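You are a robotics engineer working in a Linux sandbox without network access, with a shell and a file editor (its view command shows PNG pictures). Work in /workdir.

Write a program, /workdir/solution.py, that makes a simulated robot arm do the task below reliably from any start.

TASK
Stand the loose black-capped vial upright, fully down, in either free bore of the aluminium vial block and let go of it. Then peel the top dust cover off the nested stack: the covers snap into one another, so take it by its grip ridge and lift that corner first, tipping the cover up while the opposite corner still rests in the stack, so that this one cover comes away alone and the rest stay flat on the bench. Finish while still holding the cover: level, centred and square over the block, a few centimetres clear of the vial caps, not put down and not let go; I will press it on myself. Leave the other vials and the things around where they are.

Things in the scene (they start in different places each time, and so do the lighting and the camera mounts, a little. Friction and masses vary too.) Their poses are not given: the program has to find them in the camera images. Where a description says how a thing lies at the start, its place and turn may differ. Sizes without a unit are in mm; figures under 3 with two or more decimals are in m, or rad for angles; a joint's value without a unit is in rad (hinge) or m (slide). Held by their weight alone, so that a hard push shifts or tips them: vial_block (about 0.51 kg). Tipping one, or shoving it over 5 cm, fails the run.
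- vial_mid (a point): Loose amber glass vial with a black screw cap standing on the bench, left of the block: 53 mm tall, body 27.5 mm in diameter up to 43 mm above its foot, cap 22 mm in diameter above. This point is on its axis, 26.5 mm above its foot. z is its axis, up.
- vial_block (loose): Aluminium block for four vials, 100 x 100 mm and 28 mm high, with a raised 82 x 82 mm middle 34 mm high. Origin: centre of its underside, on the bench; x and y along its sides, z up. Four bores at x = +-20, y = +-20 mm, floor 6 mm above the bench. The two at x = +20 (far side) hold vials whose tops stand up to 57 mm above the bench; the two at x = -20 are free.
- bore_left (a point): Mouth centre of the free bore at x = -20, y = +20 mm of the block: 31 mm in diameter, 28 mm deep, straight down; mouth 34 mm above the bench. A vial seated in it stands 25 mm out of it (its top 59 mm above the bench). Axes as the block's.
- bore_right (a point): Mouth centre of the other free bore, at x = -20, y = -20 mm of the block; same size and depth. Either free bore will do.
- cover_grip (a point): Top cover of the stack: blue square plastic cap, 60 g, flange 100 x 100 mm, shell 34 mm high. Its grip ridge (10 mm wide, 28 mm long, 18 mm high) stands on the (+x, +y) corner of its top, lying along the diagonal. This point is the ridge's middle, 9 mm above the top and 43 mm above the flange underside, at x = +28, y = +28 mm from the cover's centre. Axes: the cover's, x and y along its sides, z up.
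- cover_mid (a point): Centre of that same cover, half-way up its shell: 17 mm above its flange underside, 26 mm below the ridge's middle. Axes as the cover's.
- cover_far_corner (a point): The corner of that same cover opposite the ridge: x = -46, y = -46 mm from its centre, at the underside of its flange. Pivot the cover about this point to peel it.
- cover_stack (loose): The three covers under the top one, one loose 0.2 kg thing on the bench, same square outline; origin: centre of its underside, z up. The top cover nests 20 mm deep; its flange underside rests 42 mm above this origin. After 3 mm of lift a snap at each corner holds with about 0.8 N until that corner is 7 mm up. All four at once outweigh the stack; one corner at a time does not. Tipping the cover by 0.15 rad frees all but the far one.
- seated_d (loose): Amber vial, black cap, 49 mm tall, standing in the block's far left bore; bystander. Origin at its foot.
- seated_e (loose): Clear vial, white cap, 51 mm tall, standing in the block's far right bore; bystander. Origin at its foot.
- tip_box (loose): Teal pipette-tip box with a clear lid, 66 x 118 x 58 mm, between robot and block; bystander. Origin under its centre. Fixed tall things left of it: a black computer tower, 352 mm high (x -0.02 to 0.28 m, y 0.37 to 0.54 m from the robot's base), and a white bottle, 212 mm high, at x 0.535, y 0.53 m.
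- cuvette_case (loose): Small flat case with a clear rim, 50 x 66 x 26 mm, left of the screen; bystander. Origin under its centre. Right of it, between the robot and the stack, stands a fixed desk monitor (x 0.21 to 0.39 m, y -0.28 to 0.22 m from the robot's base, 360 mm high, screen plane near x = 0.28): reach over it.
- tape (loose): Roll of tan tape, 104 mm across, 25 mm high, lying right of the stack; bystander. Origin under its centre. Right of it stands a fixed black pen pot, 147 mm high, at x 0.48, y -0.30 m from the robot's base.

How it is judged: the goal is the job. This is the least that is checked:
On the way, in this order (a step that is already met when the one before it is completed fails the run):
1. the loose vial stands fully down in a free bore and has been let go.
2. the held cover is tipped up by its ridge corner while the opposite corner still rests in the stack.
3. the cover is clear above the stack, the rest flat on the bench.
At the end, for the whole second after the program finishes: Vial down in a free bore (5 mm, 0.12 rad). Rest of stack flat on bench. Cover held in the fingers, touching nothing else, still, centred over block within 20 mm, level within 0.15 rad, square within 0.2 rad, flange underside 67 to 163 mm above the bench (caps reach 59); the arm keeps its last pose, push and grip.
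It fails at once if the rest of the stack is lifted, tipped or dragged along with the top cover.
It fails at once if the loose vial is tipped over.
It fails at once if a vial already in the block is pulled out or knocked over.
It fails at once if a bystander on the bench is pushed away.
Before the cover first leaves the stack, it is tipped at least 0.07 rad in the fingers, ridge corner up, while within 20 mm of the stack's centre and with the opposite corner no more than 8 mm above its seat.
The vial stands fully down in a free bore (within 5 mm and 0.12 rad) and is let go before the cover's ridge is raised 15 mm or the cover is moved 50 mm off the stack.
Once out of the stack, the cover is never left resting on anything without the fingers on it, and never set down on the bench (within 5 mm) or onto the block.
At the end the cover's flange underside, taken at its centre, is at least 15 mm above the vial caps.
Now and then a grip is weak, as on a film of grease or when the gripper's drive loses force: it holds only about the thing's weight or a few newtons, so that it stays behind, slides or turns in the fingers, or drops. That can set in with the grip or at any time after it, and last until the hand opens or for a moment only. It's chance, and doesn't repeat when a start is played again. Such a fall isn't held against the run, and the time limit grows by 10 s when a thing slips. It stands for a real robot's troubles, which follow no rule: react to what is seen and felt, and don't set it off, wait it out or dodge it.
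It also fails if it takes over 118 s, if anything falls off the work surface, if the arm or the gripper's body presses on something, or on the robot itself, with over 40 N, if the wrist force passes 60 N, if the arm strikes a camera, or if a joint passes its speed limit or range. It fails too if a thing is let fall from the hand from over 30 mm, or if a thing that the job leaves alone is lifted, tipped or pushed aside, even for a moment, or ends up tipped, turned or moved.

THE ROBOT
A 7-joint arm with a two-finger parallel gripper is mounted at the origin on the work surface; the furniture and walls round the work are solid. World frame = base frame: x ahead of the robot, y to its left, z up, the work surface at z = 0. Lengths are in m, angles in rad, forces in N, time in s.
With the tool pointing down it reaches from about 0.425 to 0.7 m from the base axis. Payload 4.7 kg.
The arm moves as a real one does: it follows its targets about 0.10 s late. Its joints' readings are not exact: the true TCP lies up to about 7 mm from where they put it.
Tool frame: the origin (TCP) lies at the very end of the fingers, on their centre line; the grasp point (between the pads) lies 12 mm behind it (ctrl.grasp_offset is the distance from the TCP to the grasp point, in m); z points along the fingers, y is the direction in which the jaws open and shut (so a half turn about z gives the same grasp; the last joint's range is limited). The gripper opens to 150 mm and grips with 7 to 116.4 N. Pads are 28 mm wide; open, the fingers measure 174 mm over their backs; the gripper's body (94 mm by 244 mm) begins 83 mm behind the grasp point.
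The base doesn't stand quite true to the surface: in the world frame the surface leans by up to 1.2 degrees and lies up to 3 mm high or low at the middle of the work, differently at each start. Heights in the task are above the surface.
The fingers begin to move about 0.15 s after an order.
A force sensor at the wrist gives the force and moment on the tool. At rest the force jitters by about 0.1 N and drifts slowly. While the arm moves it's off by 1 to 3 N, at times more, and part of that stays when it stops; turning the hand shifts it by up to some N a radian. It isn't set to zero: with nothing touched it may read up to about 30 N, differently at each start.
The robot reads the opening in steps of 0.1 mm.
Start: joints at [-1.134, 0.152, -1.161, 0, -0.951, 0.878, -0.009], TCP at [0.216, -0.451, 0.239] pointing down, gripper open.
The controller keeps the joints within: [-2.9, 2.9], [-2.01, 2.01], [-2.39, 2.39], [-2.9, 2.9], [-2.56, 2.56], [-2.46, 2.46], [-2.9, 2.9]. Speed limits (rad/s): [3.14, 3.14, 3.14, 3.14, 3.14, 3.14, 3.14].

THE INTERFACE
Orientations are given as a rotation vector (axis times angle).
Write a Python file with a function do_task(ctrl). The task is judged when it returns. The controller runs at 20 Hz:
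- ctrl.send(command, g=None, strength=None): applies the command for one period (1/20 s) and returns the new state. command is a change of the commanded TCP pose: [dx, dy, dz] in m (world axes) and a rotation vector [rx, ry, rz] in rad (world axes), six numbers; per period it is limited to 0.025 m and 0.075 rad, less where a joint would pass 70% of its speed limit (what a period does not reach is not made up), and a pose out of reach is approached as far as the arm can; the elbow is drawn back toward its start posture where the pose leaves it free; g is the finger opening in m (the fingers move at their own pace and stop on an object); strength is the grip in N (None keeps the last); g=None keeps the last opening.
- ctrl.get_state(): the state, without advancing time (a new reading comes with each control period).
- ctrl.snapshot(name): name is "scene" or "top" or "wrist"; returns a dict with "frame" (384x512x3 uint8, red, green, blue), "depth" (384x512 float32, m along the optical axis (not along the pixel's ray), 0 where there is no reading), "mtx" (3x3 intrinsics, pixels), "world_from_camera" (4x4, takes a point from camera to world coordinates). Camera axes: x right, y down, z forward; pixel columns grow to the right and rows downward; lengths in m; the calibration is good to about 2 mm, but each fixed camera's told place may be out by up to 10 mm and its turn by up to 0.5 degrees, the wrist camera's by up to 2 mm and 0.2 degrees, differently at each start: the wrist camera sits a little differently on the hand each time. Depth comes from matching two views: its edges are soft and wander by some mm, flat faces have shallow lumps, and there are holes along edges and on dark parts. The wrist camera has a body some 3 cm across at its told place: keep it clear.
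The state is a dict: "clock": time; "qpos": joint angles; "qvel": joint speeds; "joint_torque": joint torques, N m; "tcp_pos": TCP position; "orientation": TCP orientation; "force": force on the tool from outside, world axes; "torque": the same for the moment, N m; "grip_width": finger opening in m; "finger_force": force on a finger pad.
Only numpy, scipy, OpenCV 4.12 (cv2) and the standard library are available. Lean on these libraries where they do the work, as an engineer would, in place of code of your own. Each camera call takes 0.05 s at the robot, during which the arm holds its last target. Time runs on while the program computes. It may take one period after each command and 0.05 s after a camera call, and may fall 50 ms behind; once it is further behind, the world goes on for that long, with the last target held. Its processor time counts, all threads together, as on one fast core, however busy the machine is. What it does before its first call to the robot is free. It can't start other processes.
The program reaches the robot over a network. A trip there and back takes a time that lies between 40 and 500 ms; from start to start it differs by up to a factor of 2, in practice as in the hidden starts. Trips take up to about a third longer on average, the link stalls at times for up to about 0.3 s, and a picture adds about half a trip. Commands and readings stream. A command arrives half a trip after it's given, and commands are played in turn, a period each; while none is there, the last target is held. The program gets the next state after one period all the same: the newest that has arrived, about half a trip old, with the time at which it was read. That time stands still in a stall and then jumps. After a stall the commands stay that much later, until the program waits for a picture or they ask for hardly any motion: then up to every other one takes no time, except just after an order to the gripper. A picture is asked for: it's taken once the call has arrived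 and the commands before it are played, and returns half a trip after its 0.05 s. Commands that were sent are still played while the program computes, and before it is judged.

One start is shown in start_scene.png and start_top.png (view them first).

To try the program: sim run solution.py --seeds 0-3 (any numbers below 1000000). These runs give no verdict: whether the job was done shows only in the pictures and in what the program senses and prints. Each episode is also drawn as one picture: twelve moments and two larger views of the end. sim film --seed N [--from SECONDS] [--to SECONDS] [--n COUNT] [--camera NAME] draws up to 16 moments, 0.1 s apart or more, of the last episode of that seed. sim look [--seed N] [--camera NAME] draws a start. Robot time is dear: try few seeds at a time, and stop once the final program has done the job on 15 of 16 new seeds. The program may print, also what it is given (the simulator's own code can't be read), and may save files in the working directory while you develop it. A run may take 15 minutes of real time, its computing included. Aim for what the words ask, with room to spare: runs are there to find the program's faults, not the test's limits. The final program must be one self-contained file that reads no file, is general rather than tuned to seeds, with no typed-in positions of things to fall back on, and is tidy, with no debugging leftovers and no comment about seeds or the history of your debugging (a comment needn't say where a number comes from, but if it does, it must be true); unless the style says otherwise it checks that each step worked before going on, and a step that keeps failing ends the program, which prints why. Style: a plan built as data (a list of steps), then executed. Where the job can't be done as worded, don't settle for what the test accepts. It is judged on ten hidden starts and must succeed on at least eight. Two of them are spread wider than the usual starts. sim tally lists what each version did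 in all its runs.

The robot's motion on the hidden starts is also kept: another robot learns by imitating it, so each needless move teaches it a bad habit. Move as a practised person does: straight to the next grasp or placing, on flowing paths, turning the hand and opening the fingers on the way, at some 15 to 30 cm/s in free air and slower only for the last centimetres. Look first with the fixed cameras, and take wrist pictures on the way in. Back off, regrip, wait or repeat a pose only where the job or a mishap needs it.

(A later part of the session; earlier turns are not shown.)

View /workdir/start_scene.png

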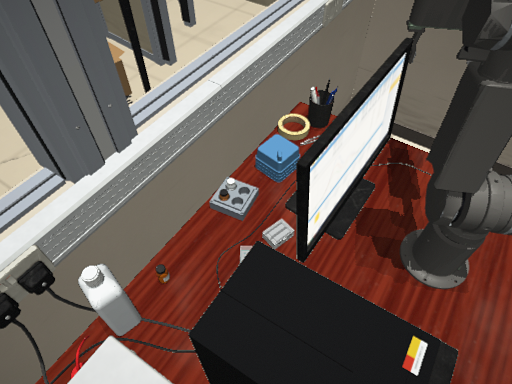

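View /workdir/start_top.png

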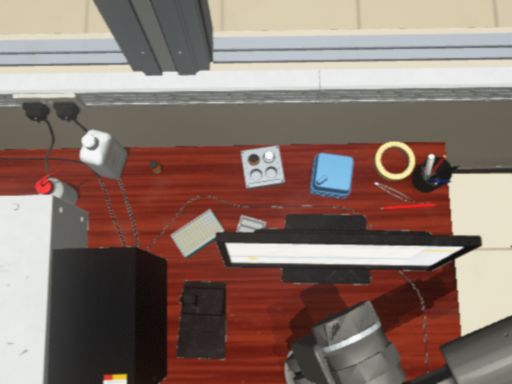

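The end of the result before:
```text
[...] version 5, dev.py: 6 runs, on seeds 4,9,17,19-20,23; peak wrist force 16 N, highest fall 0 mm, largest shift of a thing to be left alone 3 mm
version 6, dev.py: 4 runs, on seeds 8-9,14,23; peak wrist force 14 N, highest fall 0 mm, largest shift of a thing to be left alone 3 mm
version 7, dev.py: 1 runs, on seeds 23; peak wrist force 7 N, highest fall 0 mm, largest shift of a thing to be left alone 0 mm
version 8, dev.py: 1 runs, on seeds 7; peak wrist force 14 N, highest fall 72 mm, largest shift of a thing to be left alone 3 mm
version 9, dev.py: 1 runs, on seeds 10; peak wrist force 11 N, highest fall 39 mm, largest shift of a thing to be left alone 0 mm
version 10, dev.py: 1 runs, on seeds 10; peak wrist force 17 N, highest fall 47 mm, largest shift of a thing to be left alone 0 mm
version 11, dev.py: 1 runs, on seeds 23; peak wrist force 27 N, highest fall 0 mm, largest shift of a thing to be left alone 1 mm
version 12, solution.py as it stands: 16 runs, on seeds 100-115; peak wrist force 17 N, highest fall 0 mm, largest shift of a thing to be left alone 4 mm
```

```bash
cd /workdir && export OMP_NUM_THREADS=1 OPENBLAS_NUM_THREADS=1; grep -n "def jaws" -A24 solution.py; cat tail.py; ls d/r*.pkl; sim film --seed 112 --from 0 --to 37.9 --n 2 --camera top; python3 -c "
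import cv2,glob,os
f=max(glob.glob('pics/part_*'),key=os.path.getmtime);print(f,cv2.imread(f).shape)"
```

```text
669:    def jaws(self, opening, strength=None):
670-        """Open or close the fingers and wait until they have arrived or stopped on something."""
671-        start, widths = self.width, {}
672-        self.send(self.command, opening, strength)
673-        for _ in range(40):
674-            self.pause(1)
675-            widths[self.state["clock"]] = self.width
676-            last = list(widths.values())[-2:]
677-            stopped = abs(self.width - start) > 0.002 and len(last) == 2 and np.ptp(last) < 0.0003
678-            if stopped or abs(self.width - opening) < 0.003:
679-                break
680-
681-
682-# ---------------------------------------------------------------- the job
683-class Job:
684-    """What is known of the scene, and the steps of the plan."""
685-
686-    def __init__(self, ctrl):
687-        self.robot = Robot(ctrl)
688-        self.vial = self.block = self.stack = self.cover = None     # frames of the things
689-        self.fallen = None                                          # the vial's frame, should it come to lie
690-        self.bystanders = []
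691-        self.grasp = self.view = None                               # hand poses: the next grasp, the look at it
692-        self.held = None                                            # the held thing in the tool frame
693-        self.gripped = self.pad_force = None                        # the opening and the grip it was taken with


import pickle as _pk, os as _os
_do=do_task
class _Rec:
    def __init__(s,c): s.c=c;s.log=[];s.pics=[];s.step='';s.job=None;s.grasp_offset=c.grasp_offset;s.n=0
    def get_state(s): return s.c.get_state()
    def send(s,cmd,g=None,strength=None):
        s.n+=1
        cmd,g,strength=_hook(s,cmd,g,strength)
        st=s.c.send(cmd,g,strength);s.log.append((s.step,st,np.array(cmd),g));return st
    def snapshot(s,n):
        p=s.c.snapshot(n);s.pics.append((s.step,n,p,s.c.get_state()));return p
def _hook(s,cmd,g,strength): return cmd,g,strength
#HOOK
def do_task(ctrl):
    np.set_printoptions(precision=4,suppress=True,linewidth=200)
    r=_Rec(ctrl);info=[]
    def wrapstep(st):
        def f(job):
            r.step=st.name;r.job=job;r.n=0
            try: return st.action(job)
            finally: info.append((st.name,len(r.log),job.robot.state['clock'],{k:v for k,v in {**vars(job),**vars(job.robot)}.items() if isinstance(v,np.ndarray)}))
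        return st._replace(action=f)
    for L in (PLAN,globals().get('REPAIRS',[])): L[:]=[wrapstep(s) for s in L]
    try: _do(r)
    finally:
        print(' '.join(f'{i[2]:.1f}' for i in info))
        try:
            r.step='end'
            for n in ('scene','wrist','top'): r.snapshot(n)
        finally: _pk.dump((r.log,r.pics,info),open('d/last.pkl','wb'))
d/r0.pkl
d/r10.pkl
d/r14.pkl
d/r17.pkl
d/r19.pkl
d/r20.pkl
d/r23.pkl
d/r3.pkl
d/r4.pkl
d/r6.pkl
d/r7.pkl
d/r8.pkl
d/r9.pkl
picture: /workdir/pics/part_4_112.png
pics/part_4_112.png (450, 1200, 3)
```

```bash
cd /workdir && export OMP_NUM_THREADS=1 OPENBLAS_NUM_THREADS=1; python3 - <<'E'
import pickle,glob,numpy as np
np.set_printoptions(precision=1,suppress=True,linewidth=220)
for f in sorted(glob.glob('d/r*.pkl')):
    log,pics,info=pickle.load(open(f,'rb'))
    g=[i for i,l in enumerate(log) if l[0]=='grasp the ridge']
    p=[i for i,l in enumerate(log) if l[0]=='peel the cover']
    if not p: continue
    i=p[0]
    print(f,'w',np.array([log[k][1]['grip_width']*1e3 for k in range(i-5,i+6)]),'F',np.array([log[k][1]['finger_force'] for k in range(i-5,i+6)]),'min peel F %.1f'%min(log[k][1]['finger_force'] for k in p),'w %.1f'%(1e3*min(log[k][1]['grip_width'] for k in p)))
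E
sim film --seed 113 --from 22.0 --to 24.2 --n 16 --camera wrist;  sim film --seed 112 --from 21.5 --to 26 --n 16 --camera wrist
```

```text
d/r0.pkl w [28.4 13.   9.7  9.7  9.7  9.7  9.7  9.7  9.7  9.7  9.7] F [ 0.   0.  49.9 49.9 49.9 49.9 49.9 49.9 49.9 49.9 49.9] min peel F 49.9 w 9.7
d/r10.pkl w [27.5 21.2 11.4  9.5  9.5  9.5  9.5  9.5  9.5  9.5  9.5] F [ 0.  0.  0. 50. 50. 50. 50. 50. 50. 50. 50.] min peel F 50.0 w 9.5
d/r14.pkl w [27.5 21.2 11.4  9.7  9.7  9.7  9.7  9.7  9.7  9.7  9.7] F [ 0.  0.  0. 50. 50. 50. 50. 50. 50. 50. 50.] min peel F 50.0 w 9.7
d/r17.pkl w [30.1 29.2 22.6  9.7  9.7  9.7  9.7  9.7  9.7  9.7  9.7] F [ 0.  0.  0. 50. 50. 50. 50. 50. 50. 50. 50.] min peel F 50.0 w 9.7
d/r19.pkl w [30.1 26.4 16.4  9.7  9.7  9.7  9.7  9.7  9.7  9.7  9.7] F [ 0.  0.  0. 50. 50. 50. 50. 50. 50. 50. 50.] min peel F 50.0 w 9.7
d/r20.pkl w [26.4 19.6 13.   9.7  9.7  9.7  9.7  9.7  9.7  9.7  9.7] F [ 0.  0.  0. 50. 50. 50. 50. 50. 50. 50. 50.] min peel F 50.0 w 9.7
d/r23.pkl w [29.2 22.6 11.4  9.7  9.7  9.7  9.7  9.7  9.7  9.7  9.7] F [ 0.  0.  0. 50. 50. 50. 50. 50. 50. 50. 50.] min peel F 0.0 w 9.7
d/r3.pkl w [25.3 16.4 13.   9.7  9.7  9.7  9.7  9.7  9.7  9.7  9.7] F [ 0.  0.  0. 50. 50. 50. 50. 50. 50. 50. 50.] min peel F 50.0 w 9.7
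d/r4.pkl w [30.1 26.4 18.1  9.8  9.8  9.8  9.8  9.8  9.8  9.8  9.8] F [ 0.   0.   0.  50.1 50.  50.  50.  50.  50.  50.  50. ] min peel F 50.0 w 9.8
d/r6.pkl w [27.5 24.  14.7  9.7  9.7  9.7  9.7  9.7  9.7  9.7  9.7] F [ 0.  0.  0. 50. 50. 50. 50. 50. 50. 50. 50.] min peel F 50.0 w 9.7
d/r7.pkl w [28.4 24.  14.7  9.7  9.7  9.7  9.7  9.7  9.7  9.7  9.7] F [ 0.  0.  0. 50. 50. 50. 50. 50. 50. 50. 50.] min peel F 50.0 w 9.7
d/r8.pkl w [37.5 26.4 17.9  9.7  9.7  9.7  9.7  9.7  9.7  9.7  9.7] F [ 0.  0.  0. 50. 50. 50. 50. 50. 50. 50. 50.] min peel F 50.0 w 9.7
d/r9.pkl w [30.1 29.2 22.6  9.8  9.7  9.7  9.7  9.7  9.7  9.7  9.7] F [ 0.  0.  0. 16. 50. 50. 50. 50. 50. 50. 50.] min peel F 50.0 w 9.7
picture: /workdir/pics/part_5_113.png
picture: /workdir/pics/part_6_112.png
```

```bash
cd /workdir && python3 - <<'E'
import subprocess,cv2,numpy as np,re
T={100:28.4,101:27,102:27,103:27,104:29.6,105:32.4,106:28.5,107:29.7,108:27.3,109:30.2,110:27.3,111:28.7,112:37.9,113:34.5,114:31.3,115:30.2}
tiles=[]
for s,t in T.items():
    o=subprocess.run(f'sim film --seed {s} --from 0 --to {t} --n 2 --camera top',shell=True,capture_output=True,text=True).stdout
    im=cv2.imread(re.search(r'(/\S+png)',o)[1]);a,b=im[:,:600],im[:,600:]
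    d=cv2.absdiff(a,b).max(2)
    x=(cv2.cvtColor(a,cv2.COLOR_BGR2GRAY)[...,None]*np.ones(3)*.8).astype(np.uint8);x[d>25]=(0,0,255)
    x=cv2.resize(x[130:340,150:540],None,fx=1.05,fy=1.05);cv2.putText(x,str(s),(3,20),0,.7,(0,255,255),2);tiles.append(x)
cv2.imwrite('pics/diff.png',np.vstack([np.hstack(tiles[i:i+4]) for i in range(0,16,4)]))
E
```

View /workdir/pics/diff.png

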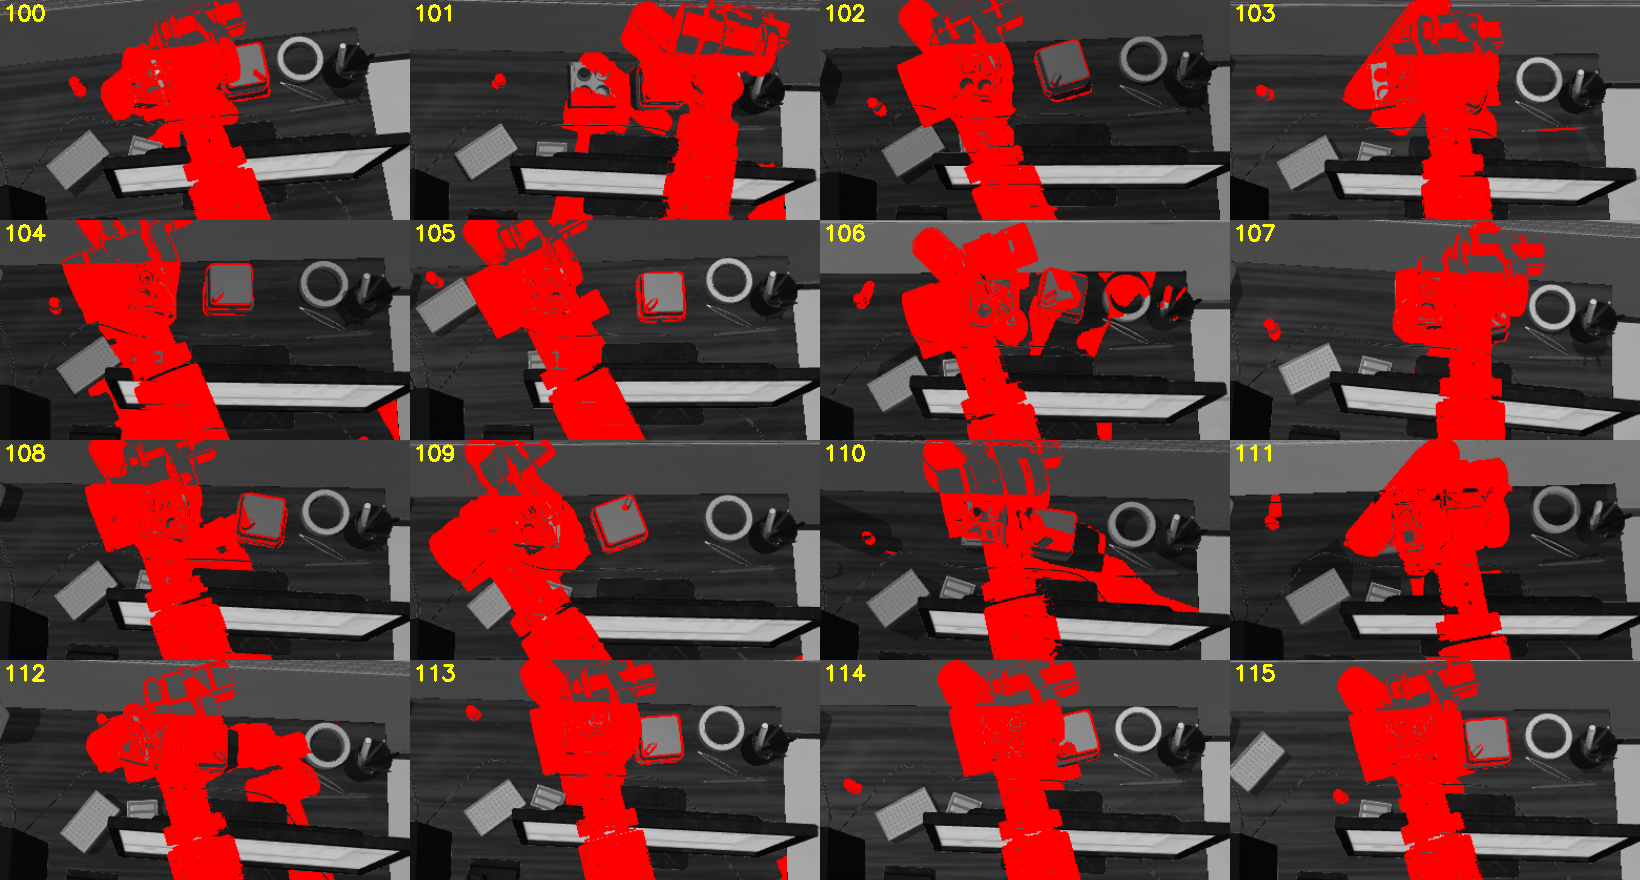

